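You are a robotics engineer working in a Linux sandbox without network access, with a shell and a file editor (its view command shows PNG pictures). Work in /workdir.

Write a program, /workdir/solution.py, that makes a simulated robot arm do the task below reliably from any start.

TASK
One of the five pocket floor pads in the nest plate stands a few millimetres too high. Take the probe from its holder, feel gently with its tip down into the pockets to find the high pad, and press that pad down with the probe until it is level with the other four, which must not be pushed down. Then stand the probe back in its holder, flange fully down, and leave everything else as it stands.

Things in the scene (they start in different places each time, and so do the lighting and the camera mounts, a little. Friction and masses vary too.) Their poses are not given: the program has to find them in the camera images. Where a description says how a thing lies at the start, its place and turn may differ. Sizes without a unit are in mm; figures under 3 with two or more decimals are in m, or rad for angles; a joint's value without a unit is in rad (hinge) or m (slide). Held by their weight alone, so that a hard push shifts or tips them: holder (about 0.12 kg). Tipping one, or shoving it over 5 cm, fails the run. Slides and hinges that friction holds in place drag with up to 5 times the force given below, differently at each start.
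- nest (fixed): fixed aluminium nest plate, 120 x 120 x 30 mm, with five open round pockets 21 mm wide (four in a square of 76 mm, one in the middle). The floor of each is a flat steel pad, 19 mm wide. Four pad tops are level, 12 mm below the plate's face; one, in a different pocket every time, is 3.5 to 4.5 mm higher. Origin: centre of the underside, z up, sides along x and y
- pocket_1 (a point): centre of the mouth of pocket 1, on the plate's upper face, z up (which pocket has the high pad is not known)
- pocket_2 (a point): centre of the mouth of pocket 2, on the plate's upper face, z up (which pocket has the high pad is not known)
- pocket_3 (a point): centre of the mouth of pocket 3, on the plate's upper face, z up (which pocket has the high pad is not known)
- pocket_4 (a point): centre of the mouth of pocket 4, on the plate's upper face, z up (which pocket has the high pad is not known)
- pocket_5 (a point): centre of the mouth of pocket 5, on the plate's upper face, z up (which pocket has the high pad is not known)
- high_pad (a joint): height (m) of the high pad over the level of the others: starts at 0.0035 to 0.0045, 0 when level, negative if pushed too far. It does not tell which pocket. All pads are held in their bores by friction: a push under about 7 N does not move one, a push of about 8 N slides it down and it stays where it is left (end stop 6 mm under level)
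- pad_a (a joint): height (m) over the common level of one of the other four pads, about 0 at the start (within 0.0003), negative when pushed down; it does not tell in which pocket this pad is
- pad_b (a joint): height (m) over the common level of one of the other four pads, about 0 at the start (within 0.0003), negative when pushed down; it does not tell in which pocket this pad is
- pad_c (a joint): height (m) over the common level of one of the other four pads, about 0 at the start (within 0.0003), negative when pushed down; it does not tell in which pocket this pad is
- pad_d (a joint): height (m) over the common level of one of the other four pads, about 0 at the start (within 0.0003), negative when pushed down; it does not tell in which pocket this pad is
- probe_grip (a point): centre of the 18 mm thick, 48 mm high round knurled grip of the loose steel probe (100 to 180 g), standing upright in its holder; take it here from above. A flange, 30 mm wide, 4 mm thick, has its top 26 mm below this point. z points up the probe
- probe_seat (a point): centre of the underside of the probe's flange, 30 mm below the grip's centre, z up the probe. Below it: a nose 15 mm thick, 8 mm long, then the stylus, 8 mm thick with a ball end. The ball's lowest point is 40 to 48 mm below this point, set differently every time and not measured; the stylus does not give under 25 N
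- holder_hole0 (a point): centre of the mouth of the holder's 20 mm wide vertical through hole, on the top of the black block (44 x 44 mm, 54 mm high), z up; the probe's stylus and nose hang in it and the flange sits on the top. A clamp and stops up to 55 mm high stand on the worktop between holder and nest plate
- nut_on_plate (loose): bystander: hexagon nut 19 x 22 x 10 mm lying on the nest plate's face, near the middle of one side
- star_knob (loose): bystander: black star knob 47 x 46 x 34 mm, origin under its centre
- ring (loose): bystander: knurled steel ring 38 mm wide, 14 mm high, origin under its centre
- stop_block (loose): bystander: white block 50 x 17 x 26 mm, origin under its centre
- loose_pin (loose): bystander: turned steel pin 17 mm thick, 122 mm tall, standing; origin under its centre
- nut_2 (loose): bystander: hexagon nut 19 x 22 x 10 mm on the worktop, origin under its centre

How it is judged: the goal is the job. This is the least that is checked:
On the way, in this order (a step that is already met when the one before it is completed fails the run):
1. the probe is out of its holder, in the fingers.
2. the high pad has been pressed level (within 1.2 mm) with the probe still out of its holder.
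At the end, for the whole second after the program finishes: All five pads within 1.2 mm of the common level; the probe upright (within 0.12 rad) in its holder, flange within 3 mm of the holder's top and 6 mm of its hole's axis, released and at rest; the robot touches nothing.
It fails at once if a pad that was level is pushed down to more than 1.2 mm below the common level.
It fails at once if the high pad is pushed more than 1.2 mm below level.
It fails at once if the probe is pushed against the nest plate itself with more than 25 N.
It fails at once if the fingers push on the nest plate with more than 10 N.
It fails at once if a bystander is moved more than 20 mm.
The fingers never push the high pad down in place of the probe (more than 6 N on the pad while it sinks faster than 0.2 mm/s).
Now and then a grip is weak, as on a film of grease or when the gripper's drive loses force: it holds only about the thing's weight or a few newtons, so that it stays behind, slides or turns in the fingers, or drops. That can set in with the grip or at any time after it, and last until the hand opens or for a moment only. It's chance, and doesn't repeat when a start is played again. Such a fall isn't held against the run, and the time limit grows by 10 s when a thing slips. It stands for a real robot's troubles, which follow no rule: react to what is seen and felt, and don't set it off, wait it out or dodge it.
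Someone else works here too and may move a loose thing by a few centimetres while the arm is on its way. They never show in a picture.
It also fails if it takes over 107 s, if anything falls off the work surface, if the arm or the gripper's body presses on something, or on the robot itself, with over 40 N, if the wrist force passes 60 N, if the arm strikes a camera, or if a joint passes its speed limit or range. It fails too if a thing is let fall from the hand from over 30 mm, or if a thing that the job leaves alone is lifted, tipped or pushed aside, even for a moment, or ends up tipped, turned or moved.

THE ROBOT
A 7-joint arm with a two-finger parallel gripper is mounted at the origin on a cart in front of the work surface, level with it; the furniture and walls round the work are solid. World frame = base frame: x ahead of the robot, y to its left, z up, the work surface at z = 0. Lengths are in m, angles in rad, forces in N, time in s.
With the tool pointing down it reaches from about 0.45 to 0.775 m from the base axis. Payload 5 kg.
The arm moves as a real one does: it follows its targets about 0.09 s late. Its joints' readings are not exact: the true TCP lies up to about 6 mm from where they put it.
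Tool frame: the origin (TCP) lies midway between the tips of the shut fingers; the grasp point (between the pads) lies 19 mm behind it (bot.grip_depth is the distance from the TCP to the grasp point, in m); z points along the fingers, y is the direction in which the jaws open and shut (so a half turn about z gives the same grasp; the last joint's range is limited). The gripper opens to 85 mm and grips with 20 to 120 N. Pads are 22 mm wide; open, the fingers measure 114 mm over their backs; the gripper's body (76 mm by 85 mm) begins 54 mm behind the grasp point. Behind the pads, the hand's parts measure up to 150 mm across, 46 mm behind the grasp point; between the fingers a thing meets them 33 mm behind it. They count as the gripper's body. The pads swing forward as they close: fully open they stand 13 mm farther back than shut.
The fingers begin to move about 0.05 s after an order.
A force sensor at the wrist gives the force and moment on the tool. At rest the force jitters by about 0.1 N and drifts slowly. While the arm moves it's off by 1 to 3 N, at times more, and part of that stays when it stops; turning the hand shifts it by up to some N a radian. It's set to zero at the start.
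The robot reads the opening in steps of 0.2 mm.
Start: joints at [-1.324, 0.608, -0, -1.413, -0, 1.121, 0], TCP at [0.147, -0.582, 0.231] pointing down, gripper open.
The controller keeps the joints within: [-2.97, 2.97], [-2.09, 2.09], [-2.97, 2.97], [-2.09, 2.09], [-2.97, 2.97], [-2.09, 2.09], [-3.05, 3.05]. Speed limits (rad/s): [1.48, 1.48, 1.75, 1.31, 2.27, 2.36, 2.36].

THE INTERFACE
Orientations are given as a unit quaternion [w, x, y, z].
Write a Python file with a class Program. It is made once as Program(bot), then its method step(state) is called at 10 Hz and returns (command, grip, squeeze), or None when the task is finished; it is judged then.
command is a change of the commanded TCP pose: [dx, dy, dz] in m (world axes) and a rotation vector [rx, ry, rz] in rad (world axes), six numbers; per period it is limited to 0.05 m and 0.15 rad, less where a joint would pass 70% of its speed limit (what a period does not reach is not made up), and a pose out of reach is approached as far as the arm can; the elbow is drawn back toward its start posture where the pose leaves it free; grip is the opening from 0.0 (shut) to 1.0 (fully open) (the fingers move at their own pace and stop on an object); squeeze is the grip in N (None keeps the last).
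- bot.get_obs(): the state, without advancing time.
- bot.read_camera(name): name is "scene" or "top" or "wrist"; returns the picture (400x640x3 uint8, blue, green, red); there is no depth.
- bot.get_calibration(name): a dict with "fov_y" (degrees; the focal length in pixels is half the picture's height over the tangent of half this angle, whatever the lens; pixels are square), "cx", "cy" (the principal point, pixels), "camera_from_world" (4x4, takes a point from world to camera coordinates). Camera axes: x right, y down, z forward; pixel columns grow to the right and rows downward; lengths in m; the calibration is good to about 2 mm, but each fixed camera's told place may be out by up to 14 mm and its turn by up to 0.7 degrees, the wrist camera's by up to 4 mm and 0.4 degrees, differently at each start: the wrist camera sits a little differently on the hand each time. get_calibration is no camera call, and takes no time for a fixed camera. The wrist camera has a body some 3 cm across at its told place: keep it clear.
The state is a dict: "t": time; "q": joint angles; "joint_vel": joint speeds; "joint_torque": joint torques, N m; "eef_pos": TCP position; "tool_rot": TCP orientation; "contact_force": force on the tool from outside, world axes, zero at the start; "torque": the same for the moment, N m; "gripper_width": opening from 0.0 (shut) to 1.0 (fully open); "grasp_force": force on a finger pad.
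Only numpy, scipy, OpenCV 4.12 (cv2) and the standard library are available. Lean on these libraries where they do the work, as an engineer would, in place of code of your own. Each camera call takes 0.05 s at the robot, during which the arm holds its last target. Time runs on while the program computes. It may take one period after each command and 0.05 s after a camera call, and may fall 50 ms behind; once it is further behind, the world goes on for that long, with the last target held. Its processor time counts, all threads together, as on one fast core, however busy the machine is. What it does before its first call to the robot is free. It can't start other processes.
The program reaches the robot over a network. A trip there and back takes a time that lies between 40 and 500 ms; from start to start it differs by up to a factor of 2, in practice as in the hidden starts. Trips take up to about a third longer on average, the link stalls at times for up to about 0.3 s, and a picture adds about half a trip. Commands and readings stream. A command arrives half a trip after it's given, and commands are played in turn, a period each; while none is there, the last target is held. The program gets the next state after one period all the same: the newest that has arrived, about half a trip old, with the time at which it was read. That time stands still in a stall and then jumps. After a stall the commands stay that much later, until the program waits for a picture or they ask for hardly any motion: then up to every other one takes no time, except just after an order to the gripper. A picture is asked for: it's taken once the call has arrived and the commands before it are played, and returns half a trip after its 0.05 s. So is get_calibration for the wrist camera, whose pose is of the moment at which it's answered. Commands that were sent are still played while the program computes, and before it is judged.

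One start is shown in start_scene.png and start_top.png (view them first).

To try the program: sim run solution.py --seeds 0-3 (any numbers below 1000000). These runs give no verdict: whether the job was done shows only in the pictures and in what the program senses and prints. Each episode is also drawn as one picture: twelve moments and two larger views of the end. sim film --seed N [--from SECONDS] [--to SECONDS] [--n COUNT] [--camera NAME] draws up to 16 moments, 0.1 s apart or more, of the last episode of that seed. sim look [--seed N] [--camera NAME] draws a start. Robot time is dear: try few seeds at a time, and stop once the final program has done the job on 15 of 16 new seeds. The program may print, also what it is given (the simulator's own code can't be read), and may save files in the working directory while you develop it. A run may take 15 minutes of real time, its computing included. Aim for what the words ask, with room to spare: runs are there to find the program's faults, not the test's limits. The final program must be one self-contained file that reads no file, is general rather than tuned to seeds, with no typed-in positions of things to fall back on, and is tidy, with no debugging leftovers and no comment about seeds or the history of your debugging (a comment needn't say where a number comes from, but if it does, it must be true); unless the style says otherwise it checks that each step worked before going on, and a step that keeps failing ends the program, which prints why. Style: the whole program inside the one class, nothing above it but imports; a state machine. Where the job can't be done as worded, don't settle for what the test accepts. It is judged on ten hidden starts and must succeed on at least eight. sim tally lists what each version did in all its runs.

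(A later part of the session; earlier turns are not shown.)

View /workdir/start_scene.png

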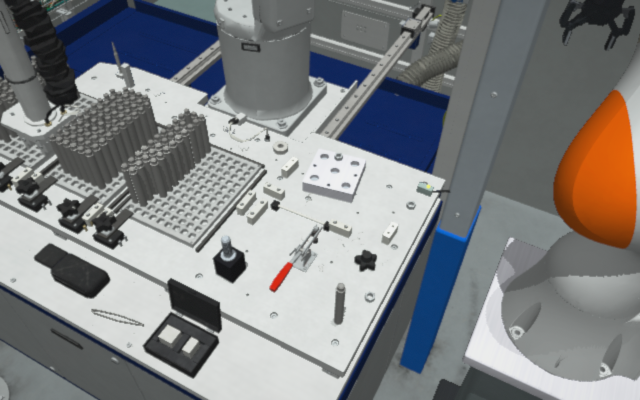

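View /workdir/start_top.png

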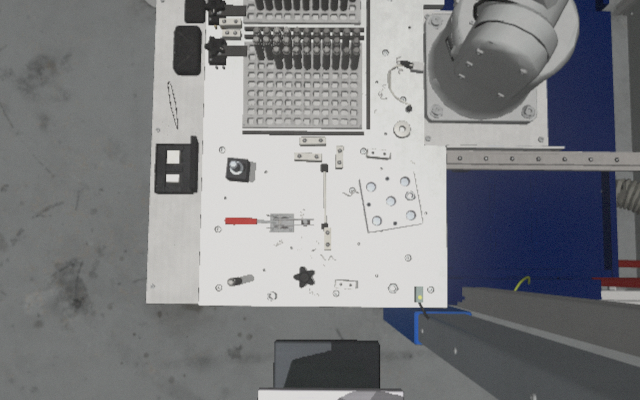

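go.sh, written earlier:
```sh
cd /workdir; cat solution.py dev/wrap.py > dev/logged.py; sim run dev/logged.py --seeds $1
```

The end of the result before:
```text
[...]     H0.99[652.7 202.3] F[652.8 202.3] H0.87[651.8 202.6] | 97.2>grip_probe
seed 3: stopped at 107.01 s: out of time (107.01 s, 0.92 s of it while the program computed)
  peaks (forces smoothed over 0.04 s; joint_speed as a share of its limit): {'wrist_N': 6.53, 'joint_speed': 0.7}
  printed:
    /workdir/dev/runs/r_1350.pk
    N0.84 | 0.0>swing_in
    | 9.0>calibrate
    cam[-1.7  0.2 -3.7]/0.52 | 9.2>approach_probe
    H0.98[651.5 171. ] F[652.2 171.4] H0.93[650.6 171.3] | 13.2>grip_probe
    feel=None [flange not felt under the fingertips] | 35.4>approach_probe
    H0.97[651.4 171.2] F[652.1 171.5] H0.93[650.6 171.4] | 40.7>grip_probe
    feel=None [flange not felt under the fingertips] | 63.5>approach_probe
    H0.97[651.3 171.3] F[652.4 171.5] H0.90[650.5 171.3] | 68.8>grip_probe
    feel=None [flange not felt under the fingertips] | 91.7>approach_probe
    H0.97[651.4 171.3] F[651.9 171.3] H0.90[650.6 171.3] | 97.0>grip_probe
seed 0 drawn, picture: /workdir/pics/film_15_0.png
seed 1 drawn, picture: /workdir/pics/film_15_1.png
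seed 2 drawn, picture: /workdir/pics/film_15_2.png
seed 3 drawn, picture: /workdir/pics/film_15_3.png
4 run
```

```bash
cd /workdir; python3 - <<'E'
s=open('solution.py').read()
def rep(a,b):
    global s
    assert s.count(a)==1,a
    s=s.replace(a,b)
rep('''        self.target = None              # commanded TCP position
        self.yaw = None                 # commanded direction of the tool's x axis
''','''        self.target = None              # wanted TCP position
        self.yaw = None                 # wanted direction of the tool's x axis
        self.sent = None                # position and rotation commanded so far
''')
rep('''        position, yaw = self.target.copy(), self.yaw
''','')
rep('''                command = np.r_[self.target - position, 0.0, 0.0, self.yaw - yaw]
                return command, self.opening / self.FULL_OPENING, self.SQUEEZE
        return None
''','''                return self.command(), self.opening / self.FULL_OPENING, self.SQUEEZE
        return None

    def command(self):
        position, rotation = self.sent
        self.sent = self.target.copy(), Rotation.from_euler("xz", [np.pi, self.yaw])
        return np.r_[self.target - position, (self.sent[1] * rotation.inv()).as_rotvec()]
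''')
rep('''        self.yaw = np.arctan2(pose[1, 0], pose[0, 0])
''','''        self.yaw = np.arctan2(pose[1, 0], pose[0, 0])
        self.sent = self.target.copy(), Rotation.from_matrix(pose[:3, :3])
''')
rep("(2.4, 1.5, 3.0)","(2.6, 1.5, 3.4)")
rep('''            self.yaw = 0.0
            yield from self.move(goal)
''','''            self.yaw = 0.0
            yield from self.move(goal)
            yield from self.wait(4)
''')
open('solution.py','w').write(s)
w=open('dev/wrap.py').read()
w=w.replace("        s.L.append(","        if st['t']>104: r=None;s.P('TIMEOUT')\n        s.L.append(")
open('dev/wrap.py','w').write(w)
E
sh dev/go.sh 0
```

```text
seed 0: ran (81.55 s, 0.68 s of it while the program computed)
  peaks (forces smoothed over 0.04 s; joint_speed as a share of its limit): {'wrist_N': 27.68, 'joint_speed': 0.7}
  printed:
    /workdir/dev/runs/r_1429.pk
    N0.90 | 0.0>swing_in
    | 9.5>calibrate
    cam[-4.4  1.3 -2.9]/0.47 | 9.7>approach_probe
    H1.00[599.3 157.6] F[599.3 157.5] H0.90[598.3 157.8] | 13.3>grip_probe
    feel=61.93 | 19.0>lift_probe
    sl0.0/1.00 | 20.7>find_nest
    sl0.0/1.00 N0.91 nest[ 534. -135.] nut[  0. -42.] | 23.3>search_pockets
    sl0.0/1.00 feel=83.07 sl0.0/1.00 feel=None | 34.1>search_pockets
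    sl0.0/0.99 feel=None | 39.5>search_pockets
    sl0.0/0.99 feel=None | 45.0>search_pockets
    sl0.0/1.00 feel=None | 50.4>search_pockets
    sl0.0/1.00 feel=75.24 | 54.8>gauge_pad
    sl0.0/1.00 feel=82.79 [pad in pocket 4 stands 4.45 mm high] | 58.1>press_pad
    sl0.0/1.00 [pressed with up to 12 N] feel=71.01 sl0.0/1.00 [pad now stands 0.21 mm high] | 67.4>carry_back
    H0.99[599.3 157.9] H0.96[599.6 158.1] | 71.7>insert_probe
    sl0.0/0.99 feel=62.89 sl0.0/1.00 | 76.8>release_probe
    | 77.5>inspect
    H0.99[598.9 157.8] F[599.1 158.1] [probe is back in its holder, pad is level] | 79.7>None
seed 0 drawn, picture: /workdir/pics/film_16_0.png
1 run
```

```bash
cd /workdir; cat > dev/pl.py <<'E'
import pickle,sys,numpy as np
np.set_printoptions(precision=2,suppress=True)
L,pics,_=pickle.load(open('dev/runs/r_%s.pk'%sys.argv[1],'rb'));a,b=float(sys.argv[2]),float(sys.argv[3]);k=int(sys.argv[4]) if len(sys.argv)>4 else 1
for st,t,ph in L[::k]:
    if a<=st['t']<=b: print('%.2f %s'%(st['t'],ph[:8]),t*1e3,'z %.2f'%(st['eef_pos'][2]*1e3),st['contact_force'].round(1),'w %.1f g %.0f'%(st['gripper_width']*85,st['grasp_force']), st['joint_vel'] if len(sys.argv)>5 else '')
E
python3 dev/pl.py 1429 0 10 3 v; python3 dev/pl.py 1429 13 19.5 2;  python3 dev/pl.py 1429 58 68 1; python3 dev/pl.py 1429 72 78 2; python3 -c "
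import pickle,numpy as np
L,_,_=pickle.load(open('dev/runs/r_1429.pk','rb'))
for st,t,ph in L:
  if st['contact_force'][2]>8: print(round(st['t'],1),ph,st['contact_force'][2].round(1),end='; ')"
```

View /workdir/pics/film_16_0.png

```text
0.00 survey [ 146.58 -581.81  231.32] z 231.32 [0. 0. 0.] w 85.1 g 0 [-0. -0. -0. -0.  0.  0.  0.]
0.66 swing_in [ 143.24 -568.58  239.4 ] z 231.44 [-0.  -0.2 -0. ] w 85.1 g 0 [-0.   -0.02  0.   -0.02 -0.    0.   -0.03]
0.96 swing_in [ 133.68 -530.6   262.59] z 239.55 [-0.5 -0.8 -0.6] w 85.1 g 0 [-0.04 -0.25  0.06 -0.26 -0.03 -0.01 -0.26]
1.26 swing_in [ 119.12 -472.81  297.88] z 262.73 [-0.4 -0.3 -0.4] w 85.1 g 0 [-0.08 -0.46  0.1  -0.43 -0.03  0.04 -0.5 ]
1.56 swing_in [ 101.46 -402.72  340.67] z 298.03 [-1.2  0.2 -0.3] w 85.1 g 0 [-0.1  -0.62  0.1  -0.46  0.01  0.16 -0.71]
1.86 swing_in [  83.   -329.45  385.42] z 340.80 [ 0.2 -1.  -0.6] w 85.1 g 0 [-0.06 -0.71  0.02 -0.38  0.06  0.32 -0.84]
2.16 swing_in [  66.13 -262.5   426.29] z 385.42 [-1.4  0.3 -0.6] w 85.1 g 0 [ 0.03 -0.69 -0.08 -0.23  0.05  0.46 -0.83]
2.46 swing_in [  53.06 -210.59  457.99] z 426.15 [-1.1  0.2 -0.4] w 85.1 g 0 [ 0.14 -0.56 -0.13 -0.07 -0.02  0.49 -0.64]
2.76 swing_in [  45.46 -180.46  476.39] z 457.70 [-0.3  1.2 -0.7] w 85.1 g 0 [ 0.13 -0.36 -0.08  0.01 -0.03  0.37 -0.39]
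3.06 swing_in [  46.68 -173.84  480.  ] z 476.06 [-0.7  0.2  0.5] w 85.1 g 0 [ 0.06 -0.14 -0.03  0.02 -0.02  0.16 -0.16]
3.36 swing_in [  83.5  -159.46  480.  ] z 479.99 [-2.6 -1.3 -0.3] w 85.1 g 0 [ 0.02 -0.    0.15 -0.    0.08  0.    0.15]
3.66 swing_in [ 139.23 -114.08  480.  ] z 480.06 [-2.1 -1.7 -0.7] w 85.1 g 0 [ 0.15 -0.05  0.46 -0.    0.25  0.03  0.57]
3.96 swing_in [174.13 -45.58 480.  ] z 480.14 [-0.8 -0.6 -0.3] w 85.1 g 0 [ 0.17 -0.19  0.56  0.    0.34  0.11  0.68]
4.26 swing_in [179.87   6.92 480.  ] z 480.12 [ 0.1 -0.9  0.3] w 85.1 g 0 [ 0.33 -0.24  0.31  0.    0.26  0.15  0.63]
4.56 swing_in [179.87  18.11 479.27] z 480.05 [-0.5  1.5 -0.7] w 85.1 g 0 [ 0.21 -0.12  0.09  0.    0.1   0.08  0.31]
4.86 swing_in [191.22  20.25 468.52] z 479.07 [-1.4 -0.7 -0.1] w 85.1 g 0 [ 0.17  0.07  0.01 -0.03 -0.03 -0.09  0.17]
5.16 swing_in [215.29  25.18 445.66] z 468.41 [-2.5 -1.  -0.5] w 85.1 g 0 [ 0.24  0.18  0.12 -0.07 -0.02 -0.27  0.31]
5.46 swing_in [250.12  33.28 412.45] z 445.67 [-2.  -0.7  0.3] w 85.1 g 0 [ 0.09  0.25  0.29 -0.09  0.02 -0.39  0.3 ]
5.76 swing_in [292.85  44.83 371.41] z 412.60 [-1.3 -0.8  0.1] w 85.1 g 0 [ 0.02  0.41  0.45 -0.07 -0.03 -0.52  0.4 ]
6.06 swing_in [340.01  59.69 325.69] z 371.54 [-0.7 -0.1  0. ] w 85.1 g 0 [-0.04  0.64  0.62  0.01 -0.28 -0.61  0.6 ]
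6.36 swing_in [387.86  77.09 278.76] z 325.89 [-1.  -0.5 -0.3] w 85.1 g 0 [-0.08  0.99  0.78  0.1  -0.85 -0.51  1.03]
6.66 swing_in [432.69  95.62 234.22] z 285.79 [-0.3 -0.1  0.3] w 85.1 g 0 [ 0.84  0.9  -0.34  0.19 -0.89 -0.22  0.88]
6.96 swing_in [471.18 113.32 195.47] z 241.35 [-1.5 -0.6 -0. ] w 85.1 g 0 [ 0.67  0.53 -0.49  0.26 -0.41 -0.16  0.34]
7.26 swing_in [500.64 128.03 165.46] z 202.38 [-1.2  0.2 -0.5] w 85.1 g 0 [ 0.48  0.35 -0.42  0.26 -0.15 -0.13  0.1 ]
7.56 swing_in [519.09 137.78 146.49] z 172.20 [-0.6  0.1 -0.4] w 85.1 g 0 [ 0.35  0.21 -0.35  0.22  0.01 -0.1  -0.02]
7.86 swing_in [525.37 141.19 140.  ] z 153.12 [-0.4 -0.3  0.2] w 85.1 g 0 [ 0.23  0.09 -0.26  0.12  0.1  -0.06 -0.08]
8.16 swing_in [525.37 141.19 140.  ] z 146.42 [-0.9 -0.3 -0.2] w 85.1 g 0 [ 0.13 -0.04 -0.19  0.01  0.14 -0.04 -0.1 ]
8.46 swing_in [525.37 141.19 140.  ] z 146.31 [-1.  -0.3  0.2] w 85.1 g 0 [ 0.12 -0.04 -0.17 -0.    0.13 -0.03 -0.1 ]
8.76 swing_in [525.37 141.19 140.  ] z 146.31 [-1.1 -0.2  0.2] w 85.1 g 0 [ 0.11 -0.03 -0.15 -0.    0.12 -0.02 -0.09]
9.06 swing_in [525.37 141.19 140.  ] z 146.31 [-1.3 -0.4  0.1] w 85.1 g 0 [ 0.1  -0.03 -0.14 -0.    0.11 -0.02 -0.08]
9.36 swing_in [525.37 141.19 140.  ] z 146.32 [-1.3 -0.3  0. ] w 85.1 g 0 [ 0.09 -0.02 -0.13 -0.    0.1  -0.01 -0.07]
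9.66 approach [523.18 140.52 140.  ] z 146.32 [-1.2 -0.7  0.1] w 85.1 g 0 [ 0.09 -0.02 -0.11 -0.    0.09 -0.01 -0.06]
13.10 approach [599.27 157.49  68.24] z 91.92 [-0.9  0.2 -0.8] w 50.0 g 0 
13.30 grip_pro [599.27 157.49  67.  ] z 78.63 [-0.9 -0.8 -1.1] w 50.0 g 0 
13.50 grip_pro [599.27 157.49  67.  ] z 73.52 [-1.4 -0.1 -0.4] w 47.5 g 0 
13.70 grip_pro [599.27 157.49  67.  ] z 73.32 [-1.2  0.2  0.3] w 24.1 g 0 
13.90 grip_pro [599.27 157.49  67.  ] z 73.33 [-1.4  0.1  0.2] w 24.1 g 0 
14.10 grip_pro [599.27 157.49  67.  ] z 73.33 [-1.5  0.2  0.4] w 24.1 g 0 
14.30 grip_pro [599.27 157.49  67.  ] z 73.33 [-1.2  0.3  0.2] w 24.1 g 0 
14.50 grip_pro [599.27 157.49  67.  ] z 73.33 [-1.4  0.3  0.1] w 24.1 g 0 
14.70 grip_pro [599.27 157.49  67.  ] z 73.33 [-1.3 -0.   0.4] w 24.1 g 0 
14.90 grip_pro [599.27 157.49  67.  ] z 73.33 [-1.5  0.   0.2] w 24.1 g 0 
15.10 grip_pro [599.27 157.49  67.  ] z 73.33 [-1.1  0.3  0.1] w 24.1 g 0 
15.30 grip_pro [594.19 155.03  71.74] z 73.33 [-1.2  0.1  0.1] w 24.1 g 0 
15.50 grip_pro [599.27 157.49  67.  ] z 73.10 [-1.4 -0.7  0.4] w 24.1 g 0 
15.70 grip_pro [599.27 157.49  67.  ] z 68.88 [-0.7 -0.  -0.1] w 24.1 g 0 
15.90 grip_pro [599.27 157.49  67.  ] z 66.98 [-1.3 -0.3 -0.2] w 24.1 g 0 
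16.10 grip_pro [599.27 157.49  67.  ] z 66.99 [-1.1 -0.1  0.1] w 24.1 g 0 
16.30 grip_pro [599.27 157.49  66.2 ] z 67.00 [-1.3 -0.4 -0.3] w 24.1 g 0 
16.50 grip_pro [599.27 157.49  65.5 ] z 66.60 [-1.1 -0.1 -0.4] w 24.1 g 0 
16.70 grip_pro [599.27 157.49  64.74] z 65.84 [-1.3 -0.1 -0.3] w 24.1 g 0 
16.90 grip_pro [599.27 157.49  64.02] z 65.12 [-0.8 -0.2 -0.1] w 24.1 g 0 
17.10 grip_pro [599.27 157.49  63.3 ] z 64.40 [-0.8 -0.1  0.2] w 24.1 g 0 
17.30 grip_pro [599.27 157.49  62.55] z 63.65 [-1.3 -0.6 -0.1] w 24.1 g 0 
17.50 grip_pro [599.27 157.49  61.82] z 62.92 [-1.4 -0.9 -0.2] w 24.1 g 0 
17.70 grip_pro [599.27 157.49  61.09] z 62.19 [-1.4 -0.6 -0.5] w 24.1 g 0 
17.90 grip_pro [599.27 157.49  62.23] z 61.68 [-4.2 -0.9 11. ] w 24.1 g 6 
18.10 grip_pro [599.27 157.49  62.23] z 62.04 [-1.1 -0.5 -0.1] w 24.1 g 0 
18.30 grip_pro [599.27 157.49  62.23] z 62.22 [-0.8 -0.5 -0.2] w 21.6 g 0 
18.50 grip_pro [599.27 157.49  62.23] z 62.43 [-2.6 -1.2  6.6] w 15.7 g 97 
18.70 grip_pro [599.27 157.49  62.23] z 62.43 [-2.4 -1.   6.4] w 15.7 g 97 
18.90 grip_pro [599.27 157.49  62.23] z 62.43 [-2.6 -1.   6.3] w 15.7 g 97 
19.33 lift_pro [599.27 157.49  66.68] z 62.43 [-2.7 -1.1  6.1] w 15.7 g 97 
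58.00 gauge_pa [ 519.19 -103.09   82.99] z 82.62 [-0.9 -0.   3.2] w 15.7 g 98 
58.10 press_pa [ 519.19 -103.09   85.45] z 82.44 [-1.9 -0.   8. ] w 15.7 g 98 
58.20 press_pa [ 519.19 -103.09   91.39] z 82.43 [-2.1 -0.2  6.3] w 15.7 g 98 
58.30 press_pa [ 519.19 -103.09   97.33] z 83.21 [-1.5 -0.4 -1.6] w 15.7 g 97 
58.40 press_pa [ 519.19 -103.09   99.79] z 85.88 [-1.3  0.1 -1.7] w 15.7 g 97 
58.50 press_pa [ 518.01 -100.58   99.79] z 91.25 [-1.3 -0.4 -1.4] w 15.7 g 97 
58.60 press_pa [515.15 -94.5   99.79] z 96.66 [-1.3  0.1 -0.6] w 15.7 g 97 
58.70 press_pa [512.29 -88.42  99.79] z 99.33 [-1.1 -0.8 -0.7] w 15.7 g 97 
58.80 press_pa [511.1  -85.9   99.79] z 99.72 [-0.8 -1.1 -1. ] w 15.7 g 97 
58.90 press_pa [511.1  -85.9   99.79] z 99.74 [-0.8  0.1 -1. ] w 15.7 g 97 
59.00 press_pa [511.1  -85.9   99.79] z 99.74 [-1.6  0.4 -1. ] w 15.7 g 97 
59.10 press_pa [511.1  -85.9   98.88] z 99.78 [-1.5  0.1 -1.3] w 15.7 g 97 
59.44 press_pa [511.1 -85.9  96.3] z 99.75 [-1.1 -0.5 -1.3] w 15.7 g 97 
59.54 press_pa [511.1  -85.9   92.43] z 99.62 [-1.3 -0.6 -1.1] w 15.7 g 97 
59.64 press_pa [511.1  -85.9   87.87] z 98.61 [-0.9 -0.5 -0.9] w 15.7 g 97 
59.74 press_pa [511.1 -85.9  83.3] z 96.11 [-0.6 -0.3 -0.8] w 15.7 g 97 
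59.84 press_pa [511.1  -85.9   79.43] z 92.36 [-1.2 -0.3 -0.7] w 15.7 g 97 
59.94 press_pa [511.1  -85.9   76.85] z 87.91 [-1.  -0.7 -1.3] w 15.7 g 97 
60.04 press_pa [511.1  -85.9   75.94] z 83.45 [-0.9 -0.1 -1.7] w 15.7 g 97 
60.14 press_pa [511.1  -85.9   75.94] z 79.66 [-0.8 -0.4 -1.6] w 15.7 g 97 
60.24 press_pa [511.1  -85.9   75.94] z 77.11 [-1.1  0.1 -1.4] w 15.7 g 97 
60.34 press_pa [511.1  -85.9   75.94] z 76.06 [-0.9 -0.  -1.2] w 15.7 g 97 
60.44 press_pa [511.1  -85.9   75.94] z 75.90 [-1.3 -0.1 -1.2] w 15.7 g 97 
60.54 press_pa [511.1  -85.9   75.79] z 75.90 [-1.5 -0.  -1. ] w 15.7 g 97 
60.64 press_pa [511.1  -85.9   75.64] z 75.90 [-1.2 -0.3 -1.3] w 15.7 g 97 
60.74 press_pa [511.1  -85.9   75.49] z 75.88 [-1.4 -0.2 -1.4] w 15.7 g 97 
60.84 press_pa [511.1  -85.9   75.34] z 75.75 [-0.9 -0.3 -1.1] w 15.7 g 97 
60.94 press_pa [511.1  -85.9   75.19] z 75.60 [-0.8 -0.6 -1.1] w 15.7 g 97 
61.04 press_pa [511.1  -85.9   75.04] z 75.45 [-1.  -0.5 -1.1] w 15.7 g 97 
61.14 press_pa [511.1  -85.9   74.89] z 75.31 [-1.  -0.3 -0.6] w 15.7 g 97 
61.24 press_pa [511.1  -85.9   74.74] z 75.18 [-1.1 -0.4  0.4] w 15.7 g 97 
61.34 press_pa [511.1  -85.9   74.59] z 75.07 [-1.2 -0.2  2.5] w 15.7 g 98 
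61.44 press_pa [511.1  -85.9   74.44] z 74.98 [-1.3 -0.2  4.9] w 15.7 g 98 
61.54 press_pa [511.1  -85.9   74.29] z 74.88 [-2.1 -0.1  7.6] w 15.7 g 98 
61.64 press_pa [511.1  -85.9   74.14] z 74.80 [-2.3 -0.  10. ] w 15.7 g 98 
61.71 press_pa [511.1  -85.9   73.99] z 74.73 [-2.4 -0.2 10.4] w 15.7 g 98 
61.84 press_pa [511.1  -85.9   73.84] z 74.53 [-2.3 -0.2 10.6] w 15.7 g 98 
61.94 press_pa [511.1  -85.9   73.69] z 74.38 [-2.3  0.1 10.4] w 15.7 g 98 
62.04 press_pa [511.1  -85.9   73.54] z 74.23 [-2.2  0.3 10.4] w 15.7 g 98 
62.14 press_pa [511.1  -85.9   73.39] z 74.08 [-2.   0.4 10.3] w 15.7 g 98 
62.24 press_pa [511.1  -85.9   73.24] z 73.93 [-2.4  0.3 10.4] w 15.7 g 98 
62.34 press_pa [511.1  -85.9   73.09] z 73.78 [-2.4  0.2 10.6] w 15.7 g 98 
62.44 press_pa [511.1  -85.9   72.94] z 73.63 [-2.3  0.1 10.8] w 15.7 g 98 
62.54 press_pa [511.1  -85.9   72.79] z 73.48 [-2.6  0.1 10.5] w 15.7 g 98 
62.64 press_pa [511.1  -85.9   72.64] z 73.33 [-2.4 -0.1 10.6] w 15.7 g 98 
62.74 press_pa [511.1  -85.9   72.49] z 73.18 [-2.4 -0.1 10.4] w 15.7 g 98 
62.84 press_pa [511.1  -85.9   72.34] z 73.03 [-2.4  0.1 10.4] w 15.7 g 98 
62.94 press_pa [511.1  -85.9   72.19] z 72.88 [-2.4  0.3 10.5] w 15.7 g 98 
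63.04 press_pa [511.1  -85.9   72.04] z 72.73 [-2.7 -0.1 10.8] w 15.7 g 98 
63.14 press_pa [511.1  -85.9   71.89] z 72.58 [-2.3 -0.1 10.6] w 15.7 g 98 
63.24 press_pa [511.1  -85.9   71.74] z 72.43 [-2.5 -0.  10.6] w 15.7 g 98 
63.34 press_pa [511.1  -85.9   71.59] z 72.28 [-2.2  0.  10.7] w 15.7 g 98 
63.44 press_pa [511.1  -85.9   71.44] z 72.13 [-2.   0.1 10.8] w 15.7 g 98 
63.54 press_pa [511.1  -85.9   71.29] z 71.98 [-2.3 -0.  10.8] w 15.7 g 98 
63.64 press_pa [511.1  -85.9   71.14] z 71.83 [-2.5 -0.1 10.4] w 15.7 g 98 
63.74 press_pa [511.1  -85.9   70.99] z 71.68 [-2.5 -0.  10.3] w 15.7 g 98 
63.84 press_pa [511.1  -85.9   70.84] z 71.53 [-2.3 -0.1 10.3] w 15.7 g 98 
63.94 press_pa [511.1  -85.9   70.69] z 71.38 [-2.2 -0.1 10.7] w 15.7 g 98 
64.04 press_pa [511.1  -85.9   70.54] z 71.23 [-2.2 -0.1 10.7] w 15.7 g 98 
64.14 press_pa [511.1  -85.9   70.39] z 71.08 [-2.5  0.1 10.7] w 15.7 g 98 
64.24 press_pa [511.1  -85.9   70.32] z 70.93 [-2.6 -0.1 10.7] w 15.7 g 98 
64.34 press_pa [511.1  -85.9   70.32] z 70.78 [-2.7 -0.2 10.8] w 15.7 g 98 
64.44 press_pa [511.1  -85.9   70.31] z 70.65 [-2.4 -0.2 11. ] w 15.7 g 98 
64.54 press_pa [511.1 -85.9  70.3] z 70.57 [-2.6 -0.1 11.1] w 15.7 g 98 
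64.64 press_pa [511.1 -85.9  70.3] z 70.56 [-2.4 -0.5 10.8] w 15.7 g 98 
64.74 press_pa [511.1 -85.9  71.3] z 70.55 [-2.3 -0.1 10.8] w 15.7 g 98 
64.84 press_pa [511.1  -85.9   72.29] z 70.54 [-2.4 -0.1 10.8] w 15.7 g 98 
64.94 press_pa [511.1  -85.9   72.29] z 70.66 [-2.  -0.2  5.5] w 15.7 g 98 
65.04 press_pa [511.1  -85.9   72.29] z 71.29 [-1.  -0.7 -1.1] w 15.7 g 97 
65.14 press_pa [511.1  -85.9   72.29] z 72.09 [-0.9 -0.4 -1. ] w 15.7 g 97 
65.24 press_pa [511.1  -85.9   72.29] z 72.25 [-1.1 -0.6 -1.6] w 15.7 g 97 
65.34 press_pa [511.1  -85.9   72.29] z 72.25 [-1.4 -0.4 -1.1] w 15.7 g 97 
65.44 press_pa [511.1  -85.9   72.19] z 72.25 [-1.2 -0.4 -1.4] w 15.7 g 97 
65.54 press_pa [511.1  -85.9   72.09] z 72.25 [-1.  -0.3 -1.1] w 15.7 g 97 
65.64 press_pa [511.1  -85.9   71.99] z 72.24 [-0.9 -0.4 -1.1] w 15.7 g 97 
65.74 press_pa [511.1  -85.9   71.89] z 72.15 [-1.  -0.5 -1.3] w 15.7 g 97 
65.84 press_pa [511.1  -85.9   71.79] z 72.06 [-1.  -0.5 -1.3] w 15.7 g 97 
65.94 press_pa [511.1  -85.9   71.69] z 71.96 [-1.1 -0.5 -1.3] w 15.7 g 97 
66.04 press_pa [511.1  -85.9   71.59] z 71.85 [-0.7 -0.4 -1. ] w 15.7 g 97 
66.14 press_pa [511.1  -85.9   71.49] z 71.75 [-0.8 -0.3 -1.5] w 15.7 g 97 
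66.24 press_pa [511.1  -85.9   71.39] z 71.65 [-1.1 -0.5 -1.1] w 15.7 g 97 
66.34 press_pa [511.1  -85.9   71.29] z 71.55 [-0.9 -0.4 -1.1] w 15.7 g 97 
66.44 press_pa [511.1  -85.9   71.19] z 71.45 [-0.8 -0.4 -1.3] w 15.7 g 97 
66.54 press_pa [511.1  -85.9   71.09] z 71.35 [-0.7 -0.5 -1.1] w 15.7 g 97 
66.64 press_pa [511.1  -85.9   70.99] z 71.25 [-0.8 -0.7 -1.1] w 15.7 g 97 
66.74 press_pa [511.1  -85.9   70.89] z 71.15 [-1.  -0.5 -1.1] w 15.7 g 97 
66.84 press_pa [511.1  -85.9   70.79] z 71.06 [-1.1 -0.8 -0.6] w 15.7 g 97 
66.94 press_pa [511.1  -85.9   70.69] z 70.98 [-1.  -0.3  0.3] w 15.7 g 97 
67.04 press_pa [511.1  -85.9   71.21] z 70.91 [-0.9 -0.5  1.2] w 15.7 g 97 
67.14 press_pa [511.1  -85.9   71.71] z 70.84 [-1.  -0.6  2.8] w 15.7 g 98 
67.24 press_pa [511.1  -85.9   71.71] z 70.85 [-1.2 -0.5  2.1] w 15.7 g 98 
67.34 press_pa [511.1  -85.9   71.71] z 71.18 [-1.1 -0.5 -1.1] w 15.7 g 97 
67.44 carry_ba [511.1  -85.9   73.77] z 71.59 [-0.6 -0.3 -0.9] w 15.7 g 97 
67.78 carry_ba [511.1  -85.9   79.69] z 71.67 [-0.8 -0.5 -1. ] w 15.7 g 97 
67.88 carry_ba [511.1  -85.9   88.78] z 71.97 [-0.9 -0.8 -1.7] w 15.7 g 97 
67.98 carry_ba [511.1  -85.9   99.92] z 74.26 [-1.4 -0.7 -1.9] w 15.7 g 97 
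72.24 insert_p [599.29 157.89 139.15] z 139.94 [-1.  -0.4 -1.3] w 15.7 g 97 
72.67 insert_p [599.29 157.89 132.57] z 139.82 [-1.3 -0.3 -1. ] w 15.7 g 97 
72.88 insert_p [599.29 157.89 120.73] z 136.40 [-0.7  0.4 -1.1] w 15.7 g 97 
73.08 insert_p [599.29 157.89 105.96] z 127.08 [-1.  -0.6 -1. ] w 15.7 g 97 
73.28 insert_p [599.29 157.89  91.19] z 113.56 [-1.3 -0.2 -1.7] w 15.7 g 97 
73.47 insert_p [599.29 157.89  79.35] z 98.53 [-0.8 -0.7 -1. ] w 15.7 g 97 
73.67 insert_p [599.29 157.89  72.78] z 84.96 [-1.2  0.2 -1.1] w 15.7 g 97 
73.88 insert_p [599.29 157.89  71.93] z 75.54 [-0.8 -0.3 -1.8] w 15.7 g 97 
74.08 insert_p [599.29 157.89  71.93] z 72.01 [-1.2 -0.5 -1.3] w 15.7 g 97 
74.28 insert_p [599.29 157.89  71.43] z 71.87 [-1.4 -0.5 -1.1] w 15.7 g 97 
74.47 insert_p [599.29 157.89  70.43] z 71.80 [-1.7 -0.2 -0.7] w 15.7 g 97 
74.67 insert_p [599.29 157.89  69.48] z 70.88 [-1.  -0.5 -0.7] w 15.7 g 97 
74.88 insert_p [599.29 157.89  68.53] z 69.93 [-1.2 -0.2 -1.1] w 15.7 g 97 
75.08 insert_p [599.29 157.89  67.55] z 68.95 [-1.1  0.  -1.2] w 15.7 g 97 
75.28 insert_p [599.29 157.89  66.59] z 67.99 [-1.1  0.1 -1.2] w 15.7 g 97 
75.47 insert_p [599.29 157.89  65.63] z 67.03 [-1.4  0.  -1.6] w 15.7 g 97 
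75.67 insert_p [599.29 157.89  64.66] z 66.06 [-1.1 -0.4 -1. ] w 15.7 g 97 
75.88 insert_p [599.29 157.89  63.7 ] z 65.10 [-0.7 -0.2 -0.9] w 15.7 g 97 
76.08 insert_p [599.29 157.89  62.73] z 64.13 [-1.3 -0.5 -1. ] w 15.7 g 97 
76.28 insert_p [599.29 157.89  61.77] z 63.17 [-1.1 -0.1 -1.4] w 15.7 g 97 
76.47 insert_p [599.29 157.89  63.09] z 62.39 [-4.3 -1.1 11.4] w 15.7 g 98 
76.67 insert_p [599.29 157.89  62.89] z 62.36 [-5.5 -1.3 15. ] w 15.7 g 99 
77.12 release_ [599.29 157.89  62.89] z 62.84 [-1.5 -0.2 -1.4] w 15.7 g 97 
77.32 release_ [599.29 157.89  62.89] z 62.88 [-1.6 -0.2  0. ] w 32.6 g 0 
77.52 inspect [599.29 157.89  64.45] z 62.89 [-1.4 -0.1  0.1] w 40.0 g 0 
77.72 inspect [599.29 157.89  76.2 ] z 63.11 [-1.4  0.  -0.5] w 40.0 g 0 
77.92 inspect [599.29 157.89  95.96] z 69.29 [-1.1 -0.5 -1.2] w 40.0 g 0 
17.9 grip_probe 11.0; 18.0 grip_probe 10.9; 58.1 press_pad 8.0; 61.6 press_pad 10.0; 61.7 press_pad 10.4; 61.8 press_pad 10.6; 61.9 press_pad 10.4; 62.0 press_pad 10.4; 62.1 press_pad 10.3; 62.2 press_pad 10.4; 62.3 press_pad 10.6; 62.4 press_pad 10.8; 62.5 press_pad 10.5; 62.6 press_pad 10.6; 62.7 press_pad 10.4; 62.8 press_pad 10.4; 62.9 press_pad 10.5; 63.0 press_pad 10.8; 63.1 press_pad 10.6; 63.2 press_pad 10.6; 63.3 press_pad 10.7; 63.4 press_pad 10.8; 63.5 press_pad 10.8; 63.6 press_pad 10.4; 63.7 press_pad 10.3; 63.8 press_pad 10.3; 63.9 press_pad 10.7; 64.0 press_pad 10.7; 64.1 press_pad 10.7; 64.2 press_pad 10.7; 64.3 press_pad 10.8; 64.4 press_pad 11.0; 64.5 press_pad 11.1; 64.6 press_pad 10.8; 64.7 press_pad 10.8; 64.8 press_pad 10.8; 76.5 insert_probe 11.4; 76.6 insert_probe 23.8; 76.7 insert_probe 15.0;
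```

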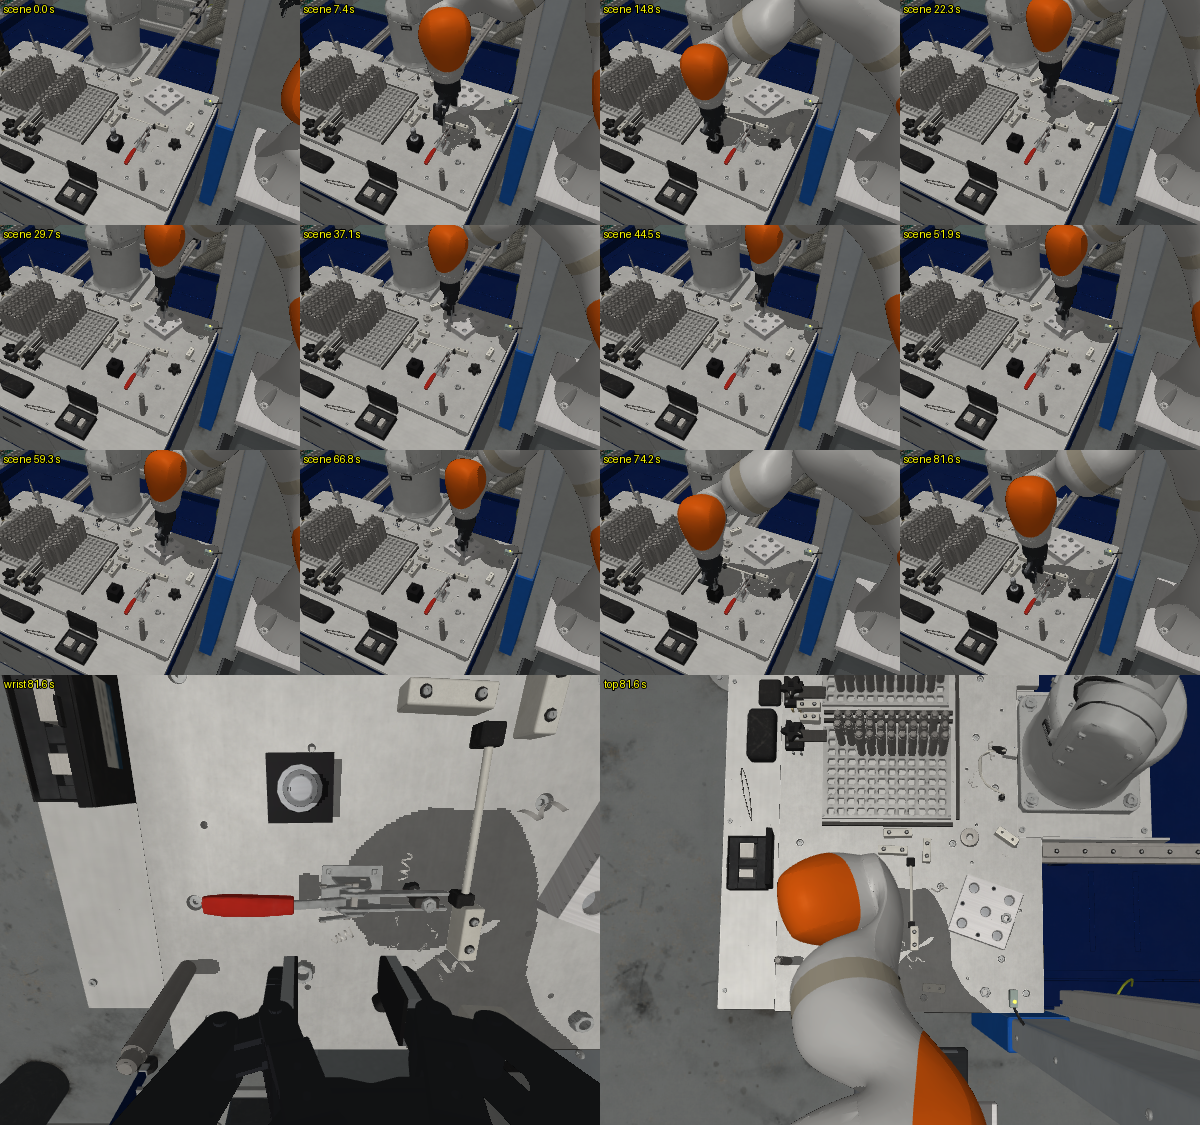

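```bash
cd /workdir; cat > dev/ed.py <<'E'
class Ed:
    def __init__(s,f='solution.py'): s.f=f;s.s=open(f).read()
    def __call__(s,a,b):
        assert s.s.count(a)==1,(s.s.count(a),a)
        s.s=s.s.replace(a,b);open(s.f,'w').write(s.s)
    def between(s,a,b,new):
        assert s.s.count(a)==1,a
        i=s.s.index(a);j=s.s.index(b,i)
        s.s=s.s[:i]+new+s.s[j:];open(s.f,'w').write(s.s)
E
PYTHONPATH=dev python3 - <<'E'
from ed import Ed
rep=Ed()
rep('''                yield
        yield from self.settle()
        return "calibrate"''','''                yield
        return "calibrate"''')
rep('''        view = yield from self.wrist_view()
        shift, score''','''        view = yield from self.wrist_view()
        yield from self.wait(2)
        yield from self.catch_up()
        shift, score''')
rep.between('    def settle(self)','    def move(','''    def catch_up(self):
        """With the arm at rest, makes up what the controller's speed cap has left out."""
        goal, yaw = self.target, self.yaw
        self.adopt_pose()
        self.yaw = yaw
        yield from self.move(goal)

    def settle(self):
        """Waits for the arm to arrive at its target."""
        for _ in range(15):
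            yield
            if np.linalg.norm(self.state["eef_pos"] - self.target) < 0.0002:
                return
        yield from self.catch_up()
        yield from self.wait(4)

''')
rep("self.seat_z - 0.004, 0.005, 0.0014, 3.0","self.seat_z - 0.004, 0.004, 0.001")
E
sh dev/go.sh 1-8
```

```text
seed 1: stopped at 38.88 s: the arm or the gripper's body pressed on something with over 40 N (arm forearm on door_post_c0) (38.88 s, 0.42 s of it while the program computed)
  peaks (forces smoothed over 0.04 s; joint_speed as a share of its limit): {'wrist_N': 18.3, 'joint_speed': 0.7}
  printed:
    /workdir/dev/runs/r_1511.pk
    N0.90 | 0.0>swing_in
    | 8.0>calibrate
    cam[-3.6 -2.7 -2.4]/0.44 | 9.1>approach_probe
    H0.99[602.6 138.9] H0.99[602.4 139.3] F[602.4 139.3] H0.91[601.5 139.5] | 13.6>grip_probe
    feel=62.06 | 17.4>lift_probe
    sl0.0/1.00 | 19.1>find_nest
    sl0.0/1.00 N0.92 nest[ 541. -166.] nut[  2. -37.] | 21.7>search_pockets
    sl0.0/1.00 feel=85.62 sl0.0/1.00 feel=None | 31.1>search_pockets
    sl0.0/1.00 feel=None | 36.7>search_pockets
seed 2: stopped at 40.32 s: the arm or the gripper's body pressed on something with over 40 N (arm forearm on door_post_c0) (40.32 s, 0.33 s of it while the program computed)
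  peaks (forces smoothed over 0.04 s; joint_speed as a share of its limit): {'wrist_N': 17.22, 'joint_speed': 0.7}
  printed:
    /workdir/dev/runs/r_1509.pk
    N0.93 | 0.0>swing_in
    | 8.1>calibrate
    cam[-5.2  0.6 -1.7]/0.51 | 9.0>approach_probe
    H1.00[652.7 202.1] F[652.6 201.9] H0.92[651.8 202.7] | 12.5>grip_probe
    feel=62.48 | 16.3>lift_probe
    sl0.0/0.99 | 18.1>find_nest
    sl0.0/1.00 N0.92 nest[ 520. -148.] nut[  5. -40.] | 21.2>search_pockets
    sl0.0/1.00 feel=82.44 sl0.0/1.00 feel=None | 32.9>search_pockets
    sl0.0/1.00 feel=None | 38.8>search_pockets
seed 3: ran (68.23 s, 0.68 s of it while the program computed)
  peaks (forces smoothed over 0.04 s; joint_speed as a share of its limit): {'wrist_N': 15.0, 'joint_speed': 0.7}
  printed:
    /workdir/dev/runs/r_1514.pk
    N0.84 | 0.0>swing_in
    | 8.1>calibrate
    cam[-0.9 -0.2  0.8]/0.34 | 8.9>approach_probe
    H0.98[650.8 170.7] F[650.6 170.7] H0.88[648.1 170.4] | 12.4>grip_probe
    feel=62.34 | 16.3>lift_probe
    sl0.0/0.99 | 18.1>find_nest
    sl0.0/1.00 N0.86 nest[ 498. -131.] nut[  3. -40.] | 21.2>search_pockets
    sl0.0/1.00 feel=80.4 sl0.0/1.00 feel=None | 34.0>search_pockets
    sl0.0/1.00 feel=72.09 | 39.1>gauge_pad
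    sl0.0/1.00 feel=80.47 [pad in pocket 1 stands 3.62 mm high] | 42.6>press_pad
    sl0.0/1.00 [pressed with up to 12 N] feel=68.69 sl0.0/1.00 [pad now stands 0.23 mm high] | 51.8>carry_back
    H0.99[650.6 170.8] H0.97[649.6 171.1] | 56.5>insert_probe
    sl0.0/0.99 feel=63.07 sl0.0/1.00 | 63.3>release_probe
    | 64.1>inspect
    H0.99[650.6 170.9] F[650.5 170.5] [probe is back in its holder, pad is level] | 66.3>None
seed 4: ran (94.13 s, 0.92 s of it while the program computed)
  peaks (forces smoothed over 0.04 s; joint_speed as a share of its limit): {'wrist_N': 21.1, 'joint_speed': 0.69}
  printed:
    /workdir/dev/runs/r_1512.pk
    N0.79 | 0.0>swing_in
    | 8.1>calibrate
    cam[-1.4  0.1  1.4]/0.43 | 8.9>approach_probe
    H0.99[580.7 232.1] F[580.8 232. ] H0.90[579.7 232.4] | 12.4>grip_probe
    feel=62.07 | 16.3>lift_probe
    sl0.1/0.99 | 18.1>find_nest
    GF31@18.9 sl0.0/0.91 N0.90 nest[ 530. -134.] nut[  1. -44.] | 21.1>search_pockets
    sl0.0/0.92 feel=84.09 sl0.6/0.99 [the probe has slipped in the fingers] | 27.1>carry_back
    H0.99[580.4 232.6] H0.98[580.9 233.1] | 31.9>insert_probe
    sl0.6/0.99 feel=63.16 sl4.9/0.76 | 38.5>release_probe
    | 39.5>grip_probe
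    feel=62.08 | 42.5>lift_probe
    sl0.0/0.99 | 44.3>find_nest | 44.3>search_pockets
    sl0.0/0.99 feel=84.27 sl0.0/1.00 feel=None | 56.1>search_pockets
    sl0.0/0.99 feel=76.46 | 60.7>gauge_pad
    sl0.0/0.99 feel=84.4 [pad in pocket 1 stands 4.06 mm high] | 64.0>press_pad
    sl0.0/0.99 [pressed with up to 12 N] feel=72.75 sl0.0/1.00 [pad now stands 0.35 mm high] [pressed with up to 12 N] feel=72.37 sl0.0/1.00 [pad now stands -0.02 mm high] | 77.7>carry_back
    H0.99[580.3 232.6] H0.98[580.9 233.1] | 82.7>insert_probe
    sl0.0/0.99 feel=62.91 sl0.0/1.00 | 89.2>release_probe
    | 90.1>inspect
    H0.99[580.3 232.6] F[579.8 232.7] [probe is back in its holder, pad is level] | 92.3>None
seed 5: ran (82.92 s, 0.68 s of it while the program computed)
  peaks (forces smoothed over 0.04 s; joint_speed as a share of its limit): {'wrist_N': 17.96, 'joint_speed': 0.7}
  printed:
    /workdir/dev/runs/r_1544.pk
    N0.76 | 0.0>swing_in
    | 8.2>calibrate
    cam[ 0.7  1.  -0. ]/0.54 | 9.2>approach_probe
    H1.00[606.2 161.3] F[606.3 161.3] H0.91[605.1 162.1] | 12.8>grip_probe
    feel=62.0 [the grip is weak] | 17.1>grip_probe
    feel=62.0 | 20.1>lift_probe
    sl0.0/0.99 | 21.9>find_nest
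    sl0.0/1.00 N0.91 nest[ 551. -132.] nut[  3. -40.] | 24.6>search_pockets
    sl0.0/1.00 feel=82.44 sl0.0/1.00 feel=None | 36.8>search_pockets
    sl0.0/1.00 feel=None | 43.1>search_pockets
    sl0.0/1.00 feel=75.05 | 47.7>gauge_pad
    sl0.0/1.00 feel=82.52 [pad in pocket 2 stands 4.53 mm high] | 51.4>press_pad
    sl0.0/1.00 [pressed with up to 12 N] feel=70.87 sl0.0/1.00 [pad now stands 0.35 mm high] [pressed with up to 12 N] feel=70.55 sl0.0/1.00 [pad now stands 0.03 mm high] | 65.6>carry_back
    H1.00[606.1 161.9] H0.99[606.4 162.7] | 70.8>insert_probe
    sl0.0/0.99 feel=62.7 sl0.0/1.00 | 77.8>release_probe
    | 78.7>inspect
    H1.00[606. 162.] F[605.9 161.3] [probe is back in its holder, pad is level] | 80.9>None
seed 6: ran (72.27 s, 0.68 s of it while the program computed)
  peaks (forces smoothed over 0.04 s; joint_speed as a share of its limit): {'wrist_N': 19.94, 'joint_speed': 0.7}
  printed:
    /workdir/dev/runs/r_1552.pk
    N0.78 | 0.0>swing_in
    | 8.0>calibrate
    cam[-2.1  1.3 -4.9]/0.53 | 8.8>approach_probe
    H0.99[627.9 174.8] F[628.  174.9] H0.91[627.  175.1] | 12.3>grip_probe
    feel=62.25 [the grip is weak] | 16.2>grip_probe
    feel=62.25 [the grip is weak] | 19.5>grip_probe
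    feel=62.2 [the grip is weak] | 22.8>grip_probe
    feel=62.21 | 25.9>lift_probe
    sl0.0/0.99 | 27.7>find_nest
    sl0.0/1.00 N0.90 nest[ 549. -158.] nut[  2. -43.] | 30.6>search_pockets
    sl0.0/1.00 feel=85.64 sl0.0/1.00 feel=None | 39.9>search_pockets
    sl0.0/1.00 feel=77.69 | 44.4>gauge_pad
    sl0.0/1.00 feel=85.65 [pad in pocket 1 stands 4.04 mm high] | 47.8>press_pad
    sl0.0/1.00 [pressed with up to 12 N] feel=74.0 sl0.0/1.00 [pad now stands 0.35 mm high] | 56.8>carry_back
    H0.99[627.6 175.2] H0.99[628.  175.7] | 61.4>insert_probe
    sl0.0/0.99 feel=63.01 sl0.0/1.00 | 67.5>release_probe
    | 68.3>inspect
    H0.99[627.6 175.2] F[627.5 175.2] [probe is back in its holder, pad is level] | 70.5>None
seed 7: ran (73.93 s, 0.68 s of it while the program computed)
  peaks (forces smoothed over 0.04 s; joint_speed as a share of its limit): {'wrist_N': 15.3, 'joint_speed': 0.7}
  printed:
    /workdir/dev/runs/r_1564.pk
    N0.84 | 0.0>swing_in
    | 8.0>calibrate
    cam[-2.  -1.  -3.1]/0.51 | 8.9>approach_probe
    H0.99[650.6 135.3] F[650.5 135.3] H0.90[649.5 135.3] | 12.3>grip_probe
    feel=62.29 | 17.1>lift_probe
    sl0.0/0.99 | 19.1>find_nest
    sl0.0/1.00 N0.90 nest[ 593. -106.] nut[ -0. -39.] | 21.4>search_pockets
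    sl0.0/1.00 feel=85.17 sl0.0/1.00 feel=None | 30.8>search_pockets
    sl0.0/0.99 feel=None | 36.2>search_pockets
    sl0.0/0.99 feel=None | 41.7>search_pockets
    sl0.0/1.00 feel=76.71 | 46.8>gauge_pad
    sl0.0/1.00 feel=84.87 [pad in pocket 3 stands 3.84 mm high] | 50.1>press_pad
    sl0.0/1.00 [pressed with up to 12 N] feel=73.22 sl0.0/1.00 [pad now stands 0.35 mm high] | 58.9>carry_back
    H0.99[650.3 135.7] H0.98[651.  135.9] | 63.4>insert_probe
    sl0.0/0.99 feel=63.12 sl0.0/1.00 | 69.2>release_probe
    | 70.0>inspect
    H0.99[650.4 135.8] F[650.4 135.8] [probe is back in its holder, pad is level] | 72.2>None
seed 8: ran (66.1 s, 0.68 s of it while the program computed)
  peaks (forces smoothed over 0.04 s; joint_speed as a share of its limit): {'wrist_N': 18.44, 'joint_speed': 0.7}
  printed:
    /workdir/dev/runs/r_1572.pk
    N0.78 | 0.0>swing_in
    | 8.0>calibrate
    cam[-3.  -1.4 -2.7]/0.56 | 8.9>approach_probe
    H0.99[605.2 181.9] F[605.2 182.1] H0.91[604.1 182.4] | 12.4>grip_probe
    feel=62.07 | 16.2>lift_probe
    sl0.0/0.99 | 18.0>find_nest
    sl0.0/1.00 N0.87 nest[524. -88.] nut[  4. -38.] | 20.6>search_pockets
    sl0.0/1.00 feel=78.22 sl0.0/1.00 feel=None | 33.4>search_pockets
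    sl0.0/1.00 feel=70.22 | 38.1>gauge_pad
    sl0.0/1.00 feel=78.22 [pad in pocket 1 stands 4.00 mm high] | 41.5>press_pad
    sl0.0/1.00 [pressed with up to 12 N] feel=66.56 sl0.0/1.00 [pad now stands 0.35 mm high] | 50.6>carry_back
    H0.99[605.  182.4] H0.99[605.4 183.2] | 55.0>insert_probe
    sl0.0/0.99 feel=62.9 sl0.0/1.00 | 61.3>release_probe
    | 62.1>inspect
    H0.99[604.9 182.4] F[604.8 181.2] [probe is back in its holder, pad is level] | 64.3>None
seed 1 drawn, picture: /workdir/pics/film_24_1.png
seed 2 drawn, picture: /workdir/pics/film_24_2.png
seed 3 drawn, picture: /workdir/pics/film_24_3.png
seed 4 drawn, picture: /workdir/pics/film_24_4.png
seed 5 drawn, picture: /workdir/pics/film_24_5.png
seed 6 drawn, picture: /workdir/pics/film_24_6.png
seed 7 drawn, picture: /workdir/pics/film_24_7.png
seed 8 drawn, picture: /workdir/pics/film_24_8.png
8 run
```

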